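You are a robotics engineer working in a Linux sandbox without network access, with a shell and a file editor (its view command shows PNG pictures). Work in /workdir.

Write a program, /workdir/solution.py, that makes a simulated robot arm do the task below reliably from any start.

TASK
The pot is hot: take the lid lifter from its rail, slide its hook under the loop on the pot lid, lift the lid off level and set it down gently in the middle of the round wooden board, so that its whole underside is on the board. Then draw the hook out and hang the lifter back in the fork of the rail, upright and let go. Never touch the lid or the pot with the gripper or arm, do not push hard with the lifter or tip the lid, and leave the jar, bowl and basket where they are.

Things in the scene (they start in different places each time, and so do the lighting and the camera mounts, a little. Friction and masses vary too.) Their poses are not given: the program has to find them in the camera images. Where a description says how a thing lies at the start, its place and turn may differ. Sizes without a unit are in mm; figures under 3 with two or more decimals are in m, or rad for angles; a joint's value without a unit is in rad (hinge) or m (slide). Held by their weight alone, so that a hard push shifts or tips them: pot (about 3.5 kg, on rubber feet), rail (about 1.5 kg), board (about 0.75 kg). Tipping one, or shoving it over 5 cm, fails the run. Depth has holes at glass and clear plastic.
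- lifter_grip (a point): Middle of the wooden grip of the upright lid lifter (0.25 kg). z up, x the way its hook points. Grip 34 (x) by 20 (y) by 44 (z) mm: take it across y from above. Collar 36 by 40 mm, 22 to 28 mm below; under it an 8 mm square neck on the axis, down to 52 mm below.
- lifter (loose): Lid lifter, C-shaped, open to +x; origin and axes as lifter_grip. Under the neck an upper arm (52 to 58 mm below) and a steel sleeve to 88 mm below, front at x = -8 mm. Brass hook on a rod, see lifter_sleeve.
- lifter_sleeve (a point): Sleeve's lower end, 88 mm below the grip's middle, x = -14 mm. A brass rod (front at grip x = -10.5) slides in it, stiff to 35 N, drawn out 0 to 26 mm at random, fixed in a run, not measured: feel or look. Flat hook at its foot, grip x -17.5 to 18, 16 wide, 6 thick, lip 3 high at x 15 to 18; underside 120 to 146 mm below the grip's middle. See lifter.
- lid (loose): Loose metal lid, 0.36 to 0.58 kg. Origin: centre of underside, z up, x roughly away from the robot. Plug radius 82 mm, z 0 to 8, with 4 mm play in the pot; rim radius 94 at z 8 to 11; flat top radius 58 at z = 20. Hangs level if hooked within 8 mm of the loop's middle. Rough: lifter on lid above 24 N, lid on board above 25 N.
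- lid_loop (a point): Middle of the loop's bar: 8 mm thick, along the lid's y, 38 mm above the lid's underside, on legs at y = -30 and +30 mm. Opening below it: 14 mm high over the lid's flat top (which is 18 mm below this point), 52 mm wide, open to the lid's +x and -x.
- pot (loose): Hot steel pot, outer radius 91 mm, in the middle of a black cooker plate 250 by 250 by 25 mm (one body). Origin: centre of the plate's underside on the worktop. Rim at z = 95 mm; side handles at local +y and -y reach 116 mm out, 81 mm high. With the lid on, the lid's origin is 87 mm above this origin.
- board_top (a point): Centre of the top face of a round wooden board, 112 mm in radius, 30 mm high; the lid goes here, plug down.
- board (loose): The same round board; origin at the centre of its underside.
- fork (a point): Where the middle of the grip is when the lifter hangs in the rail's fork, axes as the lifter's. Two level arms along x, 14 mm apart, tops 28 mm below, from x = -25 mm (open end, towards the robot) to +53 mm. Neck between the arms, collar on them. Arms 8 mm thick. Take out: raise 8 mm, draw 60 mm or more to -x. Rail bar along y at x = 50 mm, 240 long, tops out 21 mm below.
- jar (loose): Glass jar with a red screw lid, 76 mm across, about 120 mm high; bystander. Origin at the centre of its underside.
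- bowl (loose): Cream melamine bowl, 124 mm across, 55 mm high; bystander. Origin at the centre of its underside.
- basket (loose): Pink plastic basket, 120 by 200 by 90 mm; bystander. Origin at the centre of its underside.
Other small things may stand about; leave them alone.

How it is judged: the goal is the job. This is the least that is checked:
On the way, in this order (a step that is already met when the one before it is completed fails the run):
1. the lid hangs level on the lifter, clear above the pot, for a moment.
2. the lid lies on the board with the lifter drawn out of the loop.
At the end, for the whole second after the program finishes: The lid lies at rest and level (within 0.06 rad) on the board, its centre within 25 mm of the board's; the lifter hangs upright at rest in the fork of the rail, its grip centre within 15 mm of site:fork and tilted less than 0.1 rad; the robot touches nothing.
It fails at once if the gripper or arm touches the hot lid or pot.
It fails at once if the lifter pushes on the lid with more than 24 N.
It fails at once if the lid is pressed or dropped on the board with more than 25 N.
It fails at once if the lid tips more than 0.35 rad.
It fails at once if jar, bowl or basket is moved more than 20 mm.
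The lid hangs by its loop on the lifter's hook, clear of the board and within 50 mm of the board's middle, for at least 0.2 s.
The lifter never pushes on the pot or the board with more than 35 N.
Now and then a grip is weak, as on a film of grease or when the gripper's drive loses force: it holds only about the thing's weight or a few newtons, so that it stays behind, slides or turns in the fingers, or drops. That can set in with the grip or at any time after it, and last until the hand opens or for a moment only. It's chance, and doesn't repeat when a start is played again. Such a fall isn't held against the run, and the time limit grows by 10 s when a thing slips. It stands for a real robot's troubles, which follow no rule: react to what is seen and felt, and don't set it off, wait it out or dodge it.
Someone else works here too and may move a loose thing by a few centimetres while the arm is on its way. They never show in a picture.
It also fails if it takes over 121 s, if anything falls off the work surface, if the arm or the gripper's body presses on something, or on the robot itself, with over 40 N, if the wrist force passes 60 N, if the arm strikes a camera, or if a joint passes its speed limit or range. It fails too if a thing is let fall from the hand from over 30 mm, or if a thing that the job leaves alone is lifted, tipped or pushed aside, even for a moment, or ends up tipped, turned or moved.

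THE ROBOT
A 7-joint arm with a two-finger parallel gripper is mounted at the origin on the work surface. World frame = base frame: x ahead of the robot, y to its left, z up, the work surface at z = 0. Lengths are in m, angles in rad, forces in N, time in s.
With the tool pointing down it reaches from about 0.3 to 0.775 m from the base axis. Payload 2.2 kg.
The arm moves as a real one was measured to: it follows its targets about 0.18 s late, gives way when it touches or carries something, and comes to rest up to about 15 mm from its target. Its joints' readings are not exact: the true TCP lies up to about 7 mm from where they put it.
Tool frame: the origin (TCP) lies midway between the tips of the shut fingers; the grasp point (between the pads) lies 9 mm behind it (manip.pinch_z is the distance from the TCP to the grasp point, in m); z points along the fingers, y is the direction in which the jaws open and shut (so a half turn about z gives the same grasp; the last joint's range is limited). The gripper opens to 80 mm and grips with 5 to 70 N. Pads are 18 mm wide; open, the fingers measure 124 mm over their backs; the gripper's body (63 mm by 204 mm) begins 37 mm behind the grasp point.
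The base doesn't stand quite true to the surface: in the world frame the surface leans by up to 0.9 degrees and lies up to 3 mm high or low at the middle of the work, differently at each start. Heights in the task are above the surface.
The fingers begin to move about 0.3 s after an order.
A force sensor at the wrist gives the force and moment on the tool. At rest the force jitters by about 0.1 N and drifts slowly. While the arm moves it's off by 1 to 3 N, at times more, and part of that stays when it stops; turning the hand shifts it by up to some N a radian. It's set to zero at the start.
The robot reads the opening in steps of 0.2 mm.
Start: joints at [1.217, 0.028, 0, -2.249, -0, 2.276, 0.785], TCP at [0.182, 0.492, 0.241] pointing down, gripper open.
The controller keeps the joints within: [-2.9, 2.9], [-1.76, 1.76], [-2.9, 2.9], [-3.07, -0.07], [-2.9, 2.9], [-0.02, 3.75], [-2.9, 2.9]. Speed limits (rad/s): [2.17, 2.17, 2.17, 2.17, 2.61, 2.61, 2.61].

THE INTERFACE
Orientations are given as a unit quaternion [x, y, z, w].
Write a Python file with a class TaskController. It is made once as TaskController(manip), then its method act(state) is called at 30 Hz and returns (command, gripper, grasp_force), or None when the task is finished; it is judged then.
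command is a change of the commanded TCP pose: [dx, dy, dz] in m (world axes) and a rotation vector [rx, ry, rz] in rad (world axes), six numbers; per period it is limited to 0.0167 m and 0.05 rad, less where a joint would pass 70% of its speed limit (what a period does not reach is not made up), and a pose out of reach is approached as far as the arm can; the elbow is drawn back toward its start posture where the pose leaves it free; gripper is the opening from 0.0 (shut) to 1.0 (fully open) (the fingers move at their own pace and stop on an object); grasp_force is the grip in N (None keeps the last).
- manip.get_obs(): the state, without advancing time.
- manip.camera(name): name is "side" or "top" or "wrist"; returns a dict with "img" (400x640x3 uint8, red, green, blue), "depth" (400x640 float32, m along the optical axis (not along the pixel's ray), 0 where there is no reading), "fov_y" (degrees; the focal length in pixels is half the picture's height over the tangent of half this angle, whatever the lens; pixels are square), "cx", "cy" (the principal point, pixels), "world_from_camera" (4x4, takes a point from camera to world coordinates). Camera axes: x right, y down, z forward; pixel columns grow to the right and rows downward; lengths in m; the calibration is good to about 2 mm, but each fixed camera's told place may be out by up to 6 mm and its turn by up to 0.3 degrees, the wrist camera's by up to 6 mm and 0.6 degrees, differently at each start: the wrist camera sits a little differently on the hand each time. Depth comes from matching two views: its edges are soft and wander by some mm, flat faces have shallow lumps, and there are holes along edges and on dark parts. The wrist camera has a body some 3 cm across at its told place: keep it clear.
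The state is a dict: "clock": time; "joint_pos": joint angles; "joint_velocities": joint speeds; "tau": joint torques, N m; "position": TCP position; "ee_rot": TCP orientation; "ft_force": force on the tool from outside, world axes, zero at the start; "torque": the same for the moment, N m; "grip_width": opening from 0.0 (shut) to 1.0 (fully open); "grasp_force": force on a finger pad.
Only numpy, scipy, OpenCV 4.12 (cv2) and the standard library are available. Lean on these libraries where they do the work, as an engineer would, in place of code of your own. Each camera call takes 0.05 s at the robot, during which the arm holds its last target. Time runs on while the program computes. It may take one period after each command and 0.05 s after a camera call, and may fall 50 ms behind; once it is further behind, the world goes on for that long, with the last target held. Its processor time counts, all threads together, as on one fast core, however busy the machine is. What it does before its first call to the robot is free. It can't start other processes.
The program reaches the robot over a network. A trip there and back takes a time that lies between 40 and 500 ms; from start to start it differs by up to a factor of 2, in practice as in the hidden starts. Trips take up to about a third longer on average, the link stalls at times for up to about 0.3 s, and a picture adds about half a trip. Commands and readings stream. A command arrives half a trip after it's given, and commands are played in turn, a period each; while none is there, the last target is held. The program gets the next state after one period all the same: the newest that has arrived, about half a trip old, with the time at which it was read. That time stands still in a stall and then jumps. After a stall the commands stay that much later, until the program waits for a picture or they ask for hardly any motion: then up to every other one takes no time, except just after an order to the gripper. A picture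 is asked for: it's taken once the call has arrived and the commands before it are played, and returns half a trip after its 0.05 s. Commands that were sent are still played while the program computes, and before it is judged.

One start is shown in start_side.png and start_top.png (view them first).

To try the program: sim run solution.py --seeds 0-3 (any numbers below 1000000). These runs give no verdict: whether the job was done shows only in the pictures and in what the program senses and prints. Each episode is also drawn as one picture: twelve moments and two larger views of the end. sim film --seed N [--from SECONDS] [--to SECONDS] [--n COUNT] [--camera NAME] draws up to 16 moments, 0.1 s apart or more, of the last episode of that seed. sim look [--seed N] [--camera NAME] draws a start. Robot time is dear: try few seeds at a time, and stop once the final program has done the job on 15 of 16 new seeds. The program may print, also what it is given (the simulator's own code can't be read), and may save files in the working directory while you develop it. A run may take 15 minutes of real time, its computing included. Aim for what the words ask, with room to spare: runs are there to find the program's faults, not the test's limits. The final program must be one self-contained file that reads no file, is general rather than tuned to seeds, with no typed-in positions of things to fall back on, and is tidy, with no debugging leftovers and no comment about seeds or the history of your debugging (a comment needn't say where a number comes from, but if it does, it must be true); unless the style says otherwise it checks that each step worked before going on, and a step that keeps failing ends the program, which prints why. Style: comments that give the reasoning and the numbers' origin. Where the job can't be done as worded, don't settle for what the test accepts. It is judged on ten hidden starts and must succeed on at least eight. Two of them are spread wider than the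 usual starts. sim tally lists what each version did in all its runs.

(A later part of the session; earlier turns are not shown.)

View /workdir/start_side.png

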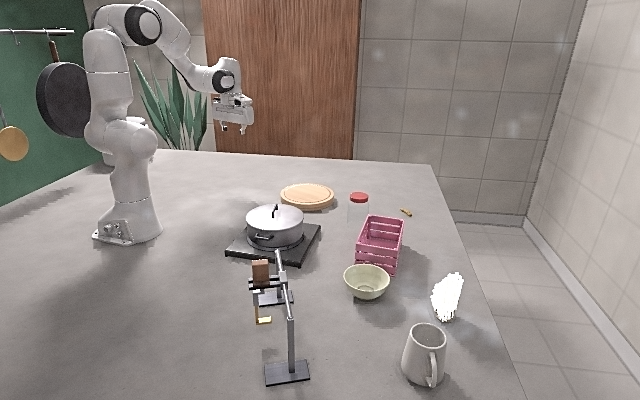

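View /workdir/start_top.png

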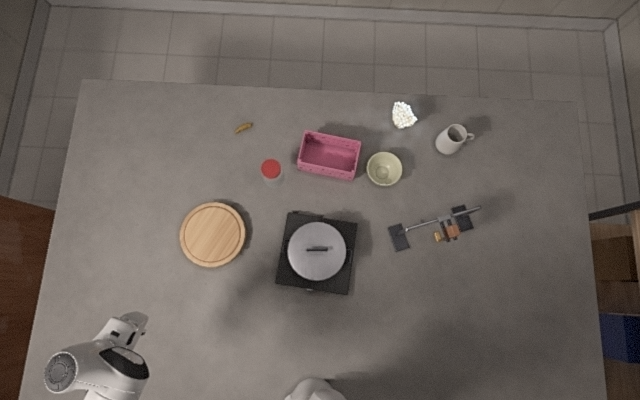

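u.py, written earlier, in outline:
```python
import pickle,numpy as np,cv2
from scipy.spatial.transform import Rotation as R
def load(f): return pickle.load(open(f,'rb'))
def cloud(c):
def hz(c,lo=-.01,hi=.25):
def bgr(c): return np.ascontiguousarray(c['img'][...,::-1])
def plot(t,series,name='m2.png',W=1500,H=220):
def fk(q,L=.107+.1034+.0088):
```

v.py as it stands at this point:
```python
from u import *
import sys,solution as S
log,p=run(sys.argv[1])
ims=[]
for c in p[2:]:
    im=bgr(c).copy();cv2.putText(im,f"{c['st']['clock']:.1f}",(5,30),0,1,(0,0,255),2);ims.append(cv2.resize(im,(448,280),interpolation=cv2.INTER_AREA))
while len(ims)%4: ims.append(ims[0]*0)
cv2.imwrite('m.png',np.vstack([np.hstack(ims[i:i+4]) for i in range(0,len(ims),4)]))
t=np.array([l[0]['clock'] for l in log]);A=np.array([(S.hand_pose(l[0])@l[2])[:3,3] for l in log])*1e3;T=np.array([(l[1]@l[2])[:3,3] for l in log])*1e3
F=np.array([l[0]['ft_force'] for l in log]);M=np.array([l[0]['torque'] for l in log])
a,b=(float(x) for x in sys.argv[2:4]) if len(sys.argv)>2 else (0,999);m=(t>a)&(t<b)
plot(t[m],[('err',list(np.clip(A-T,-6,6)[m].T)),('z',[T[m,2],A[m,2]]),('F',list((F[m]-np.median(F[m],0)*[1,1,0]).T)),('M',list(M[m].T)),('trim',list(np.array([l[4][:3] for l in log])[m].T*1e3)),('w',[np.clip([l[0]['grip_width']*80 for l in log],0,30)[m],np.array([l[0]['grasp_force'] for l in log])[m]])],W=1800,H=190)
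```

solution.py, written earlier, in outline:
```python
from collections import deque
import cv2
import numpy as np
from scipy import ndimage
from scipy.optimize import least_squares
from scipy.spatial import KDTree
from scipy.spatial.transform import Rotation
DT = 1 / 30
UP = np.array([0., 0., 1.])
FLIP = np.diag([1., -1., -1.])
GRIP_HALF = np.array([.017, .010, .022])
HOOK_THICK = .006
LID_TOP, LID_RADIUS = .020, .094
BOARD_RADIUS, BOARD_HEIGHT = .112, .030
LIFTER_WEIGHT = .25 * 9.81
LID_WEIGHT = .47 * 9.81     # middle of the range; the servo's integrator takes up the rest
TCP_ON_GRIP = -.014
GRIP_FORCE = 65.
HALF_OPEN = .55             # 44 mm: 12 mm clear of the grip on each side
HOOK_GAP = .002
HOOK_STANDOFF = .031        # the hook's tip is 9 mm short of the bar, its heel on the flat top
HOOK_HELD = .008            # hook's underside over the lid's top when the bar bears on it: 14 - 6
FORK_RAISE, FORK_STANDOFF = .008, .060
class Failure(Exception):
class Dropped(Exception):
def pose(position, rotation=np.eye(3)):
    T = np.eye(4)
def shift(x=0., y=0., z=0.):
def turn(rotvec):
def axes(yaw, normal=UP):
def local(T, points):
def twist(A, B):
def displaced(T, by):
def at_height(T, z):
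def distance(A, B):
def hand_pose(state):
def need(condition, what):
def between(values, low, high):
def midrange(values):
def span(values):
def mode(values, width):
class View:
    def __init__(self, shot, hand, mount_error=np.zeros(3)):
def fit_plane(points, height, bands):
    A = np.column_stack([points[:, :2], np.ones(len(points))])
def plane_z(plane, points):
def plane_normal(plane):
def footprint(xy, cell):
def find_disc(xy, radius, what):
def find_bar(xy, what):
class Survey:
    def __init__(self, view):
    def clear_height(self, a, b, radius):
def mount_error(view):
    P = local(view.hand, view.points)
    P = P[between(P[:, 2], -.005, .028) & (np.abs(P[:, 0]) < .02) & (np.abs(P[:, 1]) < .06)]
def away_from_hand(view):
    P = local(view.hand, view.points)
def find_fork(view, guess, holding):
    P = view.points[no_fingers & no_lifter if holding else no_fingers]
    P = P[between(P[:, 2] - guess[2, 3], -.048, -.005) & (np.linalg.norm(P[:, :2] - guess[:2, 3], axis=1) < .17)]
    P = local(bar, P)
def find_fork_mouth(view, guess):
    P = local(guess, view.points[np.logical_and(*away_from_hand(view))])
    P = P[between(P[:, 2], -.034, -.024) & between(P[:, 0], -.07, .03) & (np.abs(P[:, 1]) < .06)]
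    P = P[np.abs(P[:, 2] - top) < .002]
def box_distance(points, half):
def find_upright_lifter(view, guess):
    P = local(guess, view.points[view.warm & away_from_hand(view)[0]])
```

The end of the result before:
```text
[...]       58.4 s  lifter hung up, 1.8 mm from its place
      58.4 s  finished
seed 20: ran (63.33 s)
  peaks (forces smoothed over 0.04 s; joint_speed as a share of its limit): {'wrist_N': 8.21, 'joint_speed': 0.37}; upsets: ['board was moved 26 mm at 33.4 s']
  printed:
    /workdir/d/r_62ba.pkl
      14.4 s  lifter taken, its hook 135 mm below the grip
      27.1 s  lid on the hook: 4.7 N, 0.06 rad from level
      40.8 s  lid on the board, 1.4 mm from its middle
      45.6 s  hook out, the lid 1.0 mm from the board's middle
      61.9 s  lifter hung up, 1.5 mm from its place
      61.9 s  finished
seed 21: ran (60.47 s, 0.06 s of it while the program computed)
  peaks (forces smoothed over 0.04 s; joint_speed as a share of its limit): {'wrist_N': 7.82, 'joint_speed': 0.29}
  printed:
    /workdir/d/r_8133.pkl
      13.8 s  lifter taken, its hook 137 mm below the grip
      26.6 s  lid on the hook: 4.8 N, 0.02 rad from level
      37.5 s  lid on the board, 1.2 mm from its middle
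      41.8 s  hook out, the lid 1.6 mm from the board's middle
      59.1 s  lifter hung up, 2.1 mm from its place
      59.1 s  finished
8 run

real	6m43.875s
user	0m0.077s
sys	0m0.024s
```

```bash
cd /workdir; cat > t12.py <<'E'
from u import run,plot
import sys
from solution import *
np.set_printoptions(precision=1,suppress=True,linewidth=170)
for n in sys.argv[1:]:
    log,p=run(n);print(n);hook=None
    for c in p[2:]:
        v=View(c,hand_pose(c['st']),c['me'])
        try:
            g=find_held_grip(v)
            if c['st']['grasp_force']<1: continue
            if hook is None or c['st']['clock']<18:
                try: hook=find_hook(v)
                except Failure: continue
            H=v.hand@g@hook;L=find_lid(v,H@shift(z=-.006));print(f"  {c['st']['clock']:.1f}",local(L,H[:3,3])*1e3,(L[:2,2]*1e3).round(),end=';')
        except Failure: continue
    print()
E
OMP_NUM_THREADS=1 python3 t12.py 62ba e5cd aa6e 0159; python3 v.py 62ba 20 63
```

View /workdir/m2.png

View /workdir/m.png

```text
62ba
  19.9 [-30.9  -1.4  31.3] [-17.  20.];  22.0 [-30.6  -1.3   3.2] [-17.  19.];  22.4 [-30.8  -1.3   3.2] [-17.  20.];  24.8 [-1.8 -0.4  1.8] [-17.  20.];  27.1 [ 0.9 -1.4  7.9] [-71.  10.];  28.9 [ 1.2 -1.4  7.9] [-42.  17.];  31.5 [ 0.8 -1.4  8.1] [-10.  28.];  34.8 [ 0.6 -1.3  8.1] [-9. 26.];  35.2 [ 1.1 -1.5  8.1] [-9. 25.];  37.1 [ 1.4 -1.5  8.1] [-9. 23.];  37.4 [ 1.5 -1.3  8. ] [-9. 22.];  40.4 [ 1.7 -1.8  4.7] [-9. 27.];  40.8 [ 2.  -1.8  4.5] [-10.  27.];  41.1 [ 1.5 -1.9  4.6] [-9. 27.];  45.3 [-32.8   0.6   2.2] [-9. 27.];  45.6 [-32.5   0.6   2.3] [-10.  27.];
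e5cd
  20.6 [-29.1   0.3  31.4] [-25.  16.];  22.9 [-31.   -0.3   4. ] [-25.  16.];  23.3 [-30.7  -0.3   4. ] [-24.  16.];  26.8 [-2.   0.3  2.4] [-26.  16.];  29.2 [-0.4  0.3  8.2] [-28.   9.];  31.2 [0.1 0.1 8.2] [-25.  10.];  35.0 [-0.3  0.2  8.2] [-30.  12.];  38.5 [-0.1  0.   8.2] [-12.  11.];  38.9 [-0.2  0.1  8.2] [-13.  10.];  42.7 [ 0.8 -0.6  4.2] [-10.  22.];  43.1 [ 0.8 -0.5  3.8] [-10.  21.];  43.6 [ 0.2 -0.6  3.9] [-10.  22.];  47.8 [-32.7   0.7   2.2] [-9. 22.];  48.3 [-32.1   0.6   2. ] [-9. 22.];
aa6e
  21.9 [-31.4   0.   31.4] [-30.  10.];  24.2 [-30.1  -0.7   2.8] [-29.  10.];  24.7 [-30.4  -0.8   2.8] [-29.  10.];  27.3 [-1.5 -0.2  2.2] [-29.  11.];  29.8 [0.3 0.2 8.2] [-30.   7.];  31.8 [0.8 0.3 8.2] [-29.   6.];  34.9 [0.9 0.4 8. ] [-23.  10.];  38.4 [1.  0.2 8.2] [-20.   6.];  38.9 [1.1 0.  8.1] [-20.   5.];  41.1 [0.4 0.2 8.1] [-20.   5.];  41.6 [0.9 0.2 8.2] [-20.   6.];  44.8 [0.4 0.5 2.1] [-17.  18.];  45.3 [0.3 0.6 2. ] [-18.  17.];  45.8 [0.2 0.6 2.1] [-17.  17.];  48.6 [-32.9  -0.3   2. ] [-18.  17.];  49.1 [-33.3  -0.5   1.9] [-19.  17.];
0159
  21.6 [-30.3  -0.4  31.6] [-18.   9.];  23.9 [-30.8  -0.8   3.6] [-17.   9.];  24.4 [-31.4  -0.8   3.5] [-17.   9.];  27.9 [-1.4  0.2  2. ] [-17.   9.];  30.3 [0.5 0.2 8.1] [-16.   4.];  32.2 [ 0.7 -0.3  8.1] [-16.   3.];  35.8 [0.7 0.1 8.1] [-12.   7.];  39.3 [0.3 0.  8.2] [-5.  7.];  39.8 [ 0.7 -0.1  8.2] [-5.  6.];  43.1 [ 0.7 -0.8  4.4] [-3. 16.];  43.5 [ 0.9 -0.7  4.3] [-3. 16.];  43.9 [ 0.8 -0.8  4.4] [-3. 16.];  49.7 [-32.1   0.8   2. ] [-4. 16.];  50.1 [-31.9   0.8   2. ] [-4. 15.];
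```

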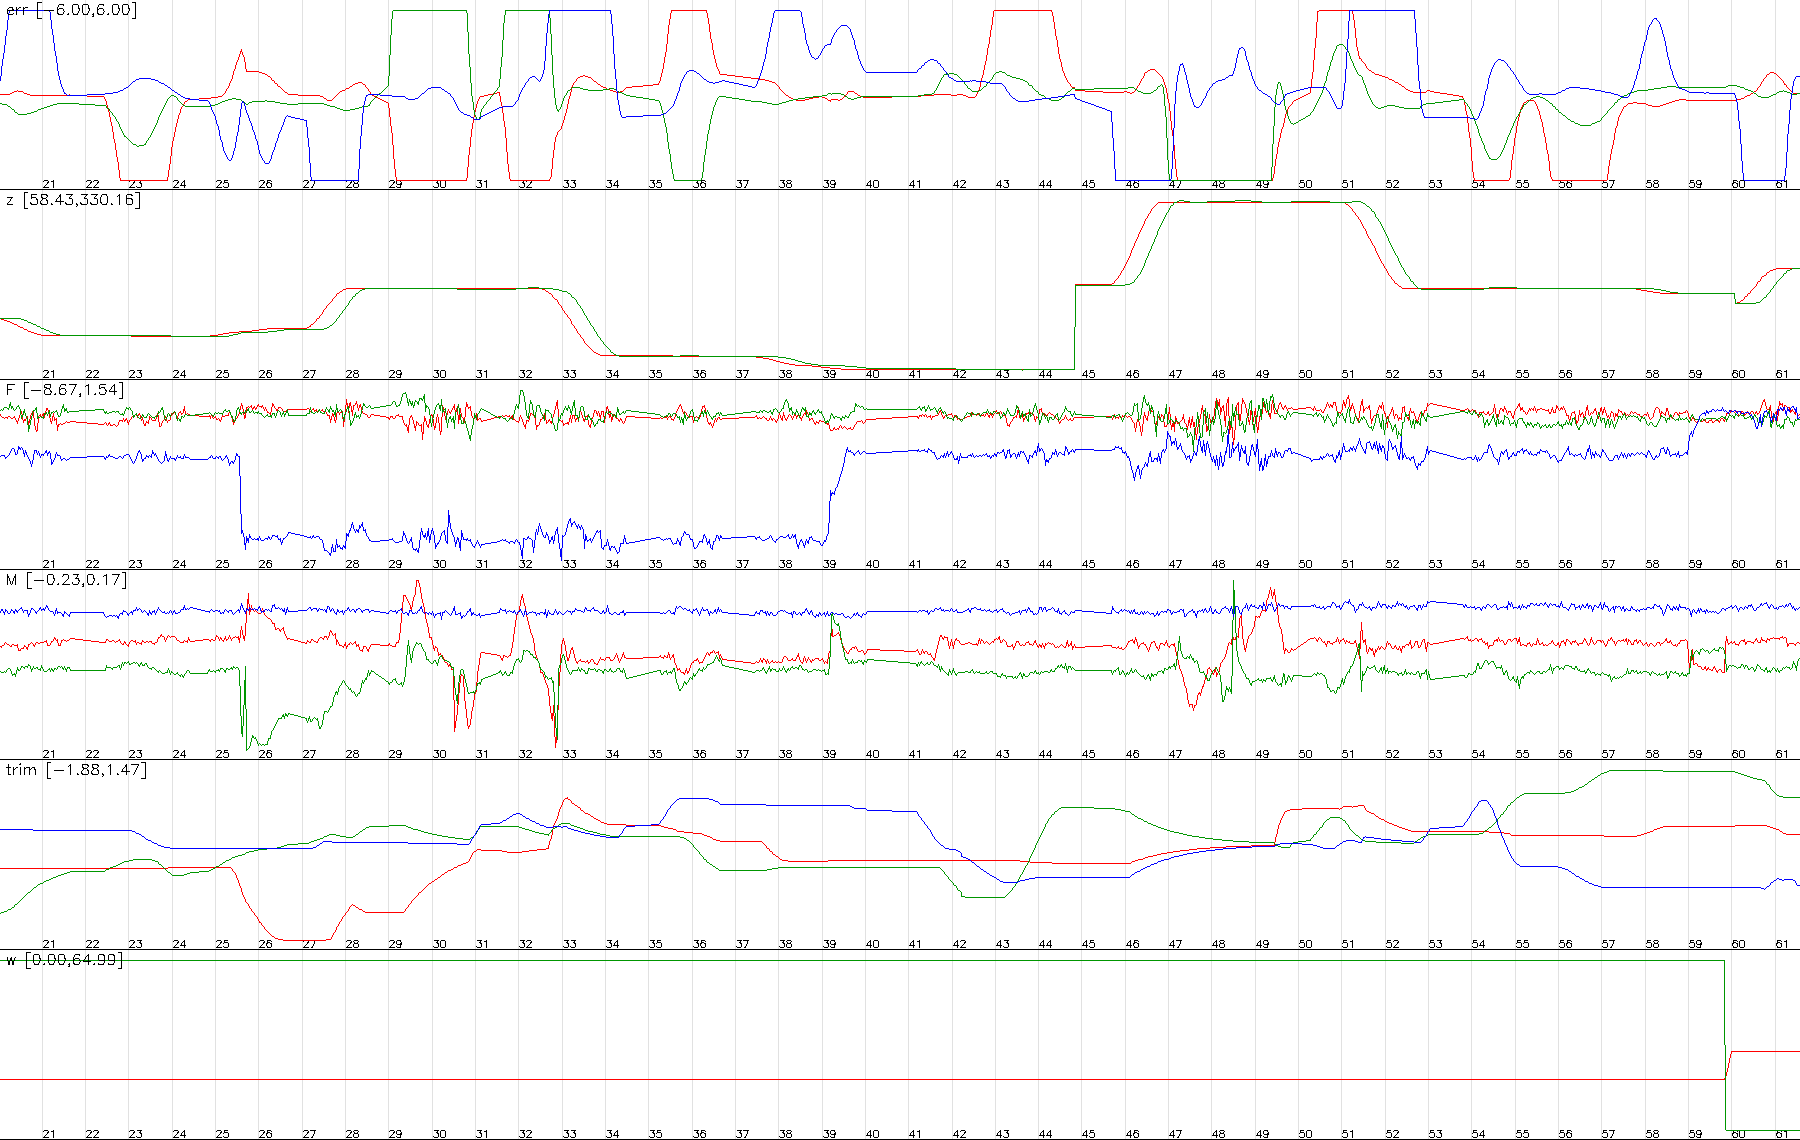

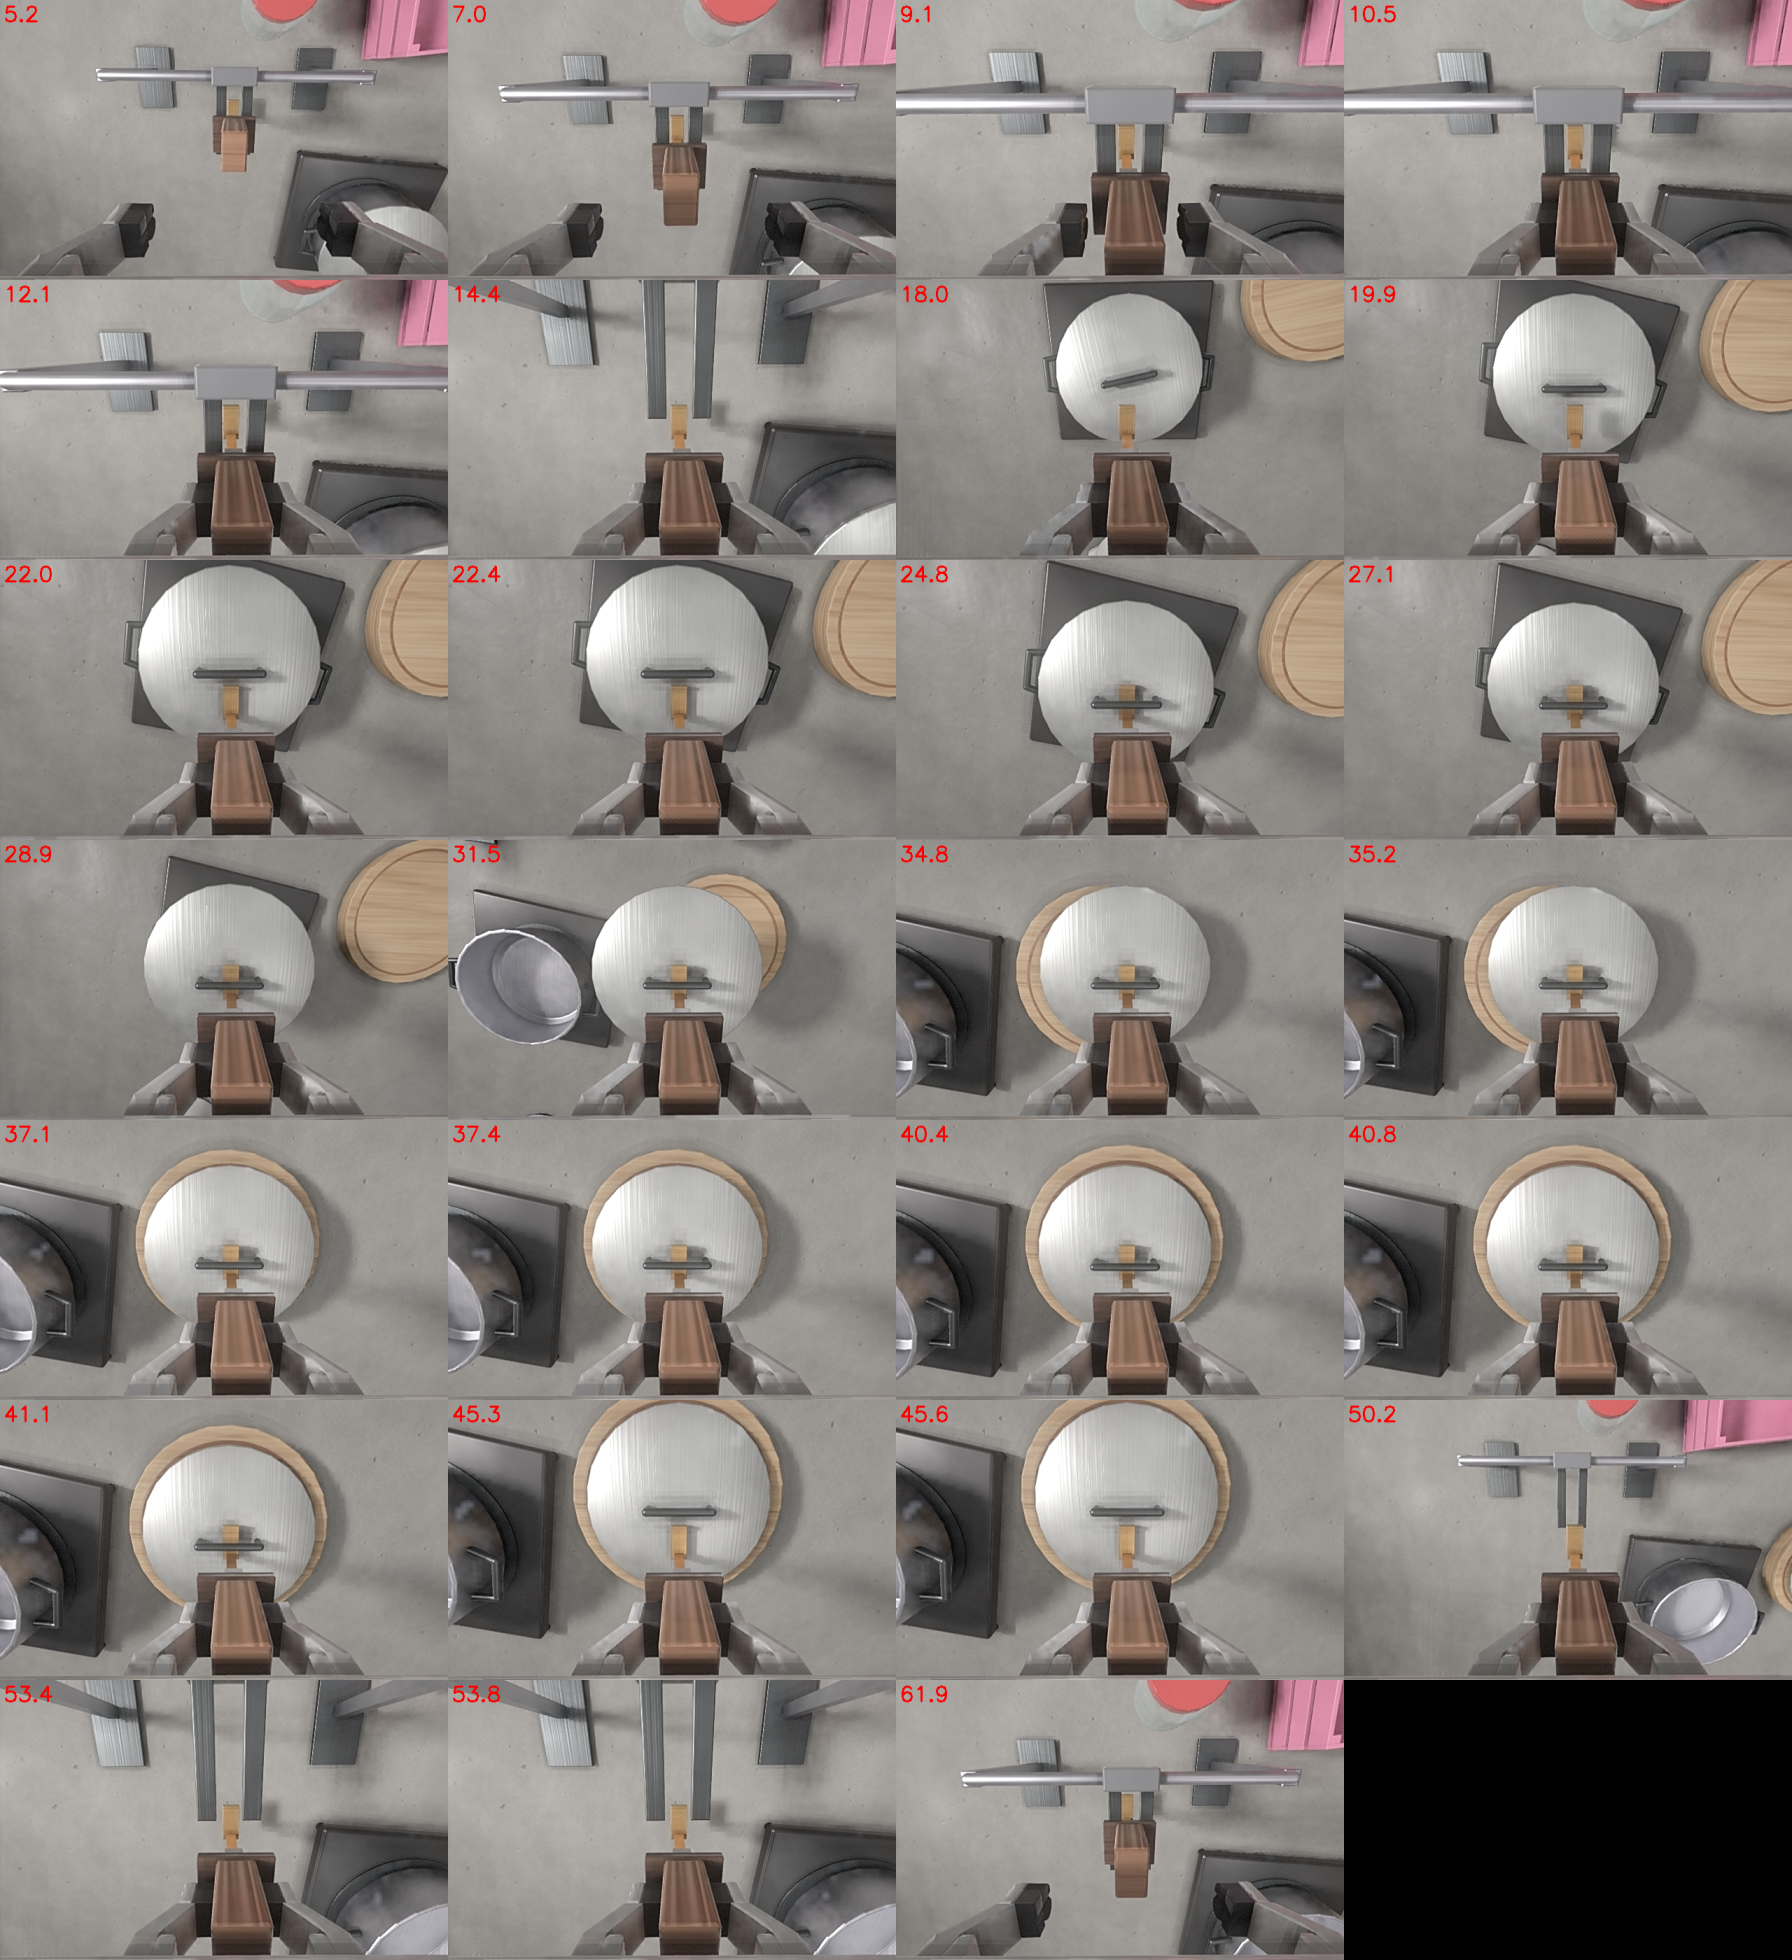

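```bash
cd /workdir; cat > inj.py <<'E'
exec(open('/workdir/dev.py').read())
Dev=TaskController
class TaskController(Dev):
    # (step name, seconds of holding within that step, force); lasts until the hand opens
    def __init__(s,m):
        super().__init__(m);s.plan=list(PLAN);s.low=None;s.cur=None;s.t=0
    def attempt(s,step):
        s.cur=step.__name__;s.t=0
        return super().attempt(step)
    def act(s,st):
        r=super().act(st)
        if r is None: return r
        if r[1]>0: s.low=None
        elif s.low is None and s.holding:
            s.t+=1/30
            if s.plan and s.plan[0][0]==s.cur and s.t>s.plan[0][1]:
                s.low=s.plan.pop(0)[2];s.t=0;s.say(f'** inject {s.low} N in {s.cur}')
        return r[0],r[1],s.low or r[2]
E
(echo "PLAN=[('take_lifter',0,8),('take_lifter',2.0,6),('hook_lid',2,6),('set_lid_down',1,12),('hang_lifter',2,5)]"; cat inj.py) > injA.py
(echo "PLAN=[('take_lifter',2.6,5),('hook_lid',7.3,5),('hook_lid',2.6,5),('draw_hook_out',1.2,5)]"; cat inj.py) > injB.py
sim run injA.py --seeds 22 & sim run injB.py --seeds 23; wait
```

```text
seed 23: ran (58.38 s, 0.07 s of it while the program computed)
  peaks (forces smoothed over 0.04 s; joint_speed as a share of its limit): {'wrist_N': 7.7, 'joint_speed': 0.36}
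  printed:
    /workdir/d/r_4a8b.pkl
      17.2 s  ** inject 5 N in take_lifter
      18.2 s  take_lifter: the grip went weak drawing the lifter out of the fork; trying again
      32.6 s  lifter taken, its hook 137 mm below the grip
      42.0 s  ** inject 5 N in hook_lid
      43.0 s  hook_lid: the grip went weak sliding the hook; trying again
      50.9 s  hook_lid: cannot see the loop; trying again
      52.4 s  hook_lid: cannot see the loop; trying again
      53.9 s  hook_lid: cannot see the loop; trying again
      55.4 s  hook_lid: cannot see the loop; trying again
      56.9 s  giving up: hook_lid keeps failing: cannot see the loop
seed 23 drawn, picture: /workdir/pics/film_29_23.png
1 run
seed 22: ran (99.19 s)
  peaks (forces smoothed over 0.04 s; joint_speed as a share of its limit): {'wrist_N': 8.53, 'joint_speed': 0.3}
  printed:
    /workdir/d/r_886c.pkl
      11.7 s  ** inject 8 N in take_lifter
      13.5 s  take_lifter: the grip is weak, or the lifter stayed behind in the fork; trying again
      21.8 s  ** inject 6 N in take_lifter
      22.9 s  take_lifter: the grip went weak drawing the lifter out of the fork; trying again
      36.8 s  lifter taken, its hook 125 mm below the grip
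      38.7 s  ** inject 6 N in hook_lid
      46.4 s  weak grip or slip: standing the lifter on the lid to take it afresh
      57.1 s  lid on the hook: 5.1 N, 0.02 rad from level
      63.9 s  ** inject 12 N in set_lid_down
      69.6 s  lid on the board, 0.7 mm from its middle
      70.1 s  weak grip or slip: standing the lifter on the lid to take it afresh
      79.1 s  hook out, the lid 0.9 mm from the board's middle
      81.1 s  ** inject 5 N in hang_lifter
      97.8 s  lifter hung up, 1.2 mm from its place
      97.8 s  finished
seed 22 drawn, picture: /workdir/pics/film_30_22.png
1 run
```

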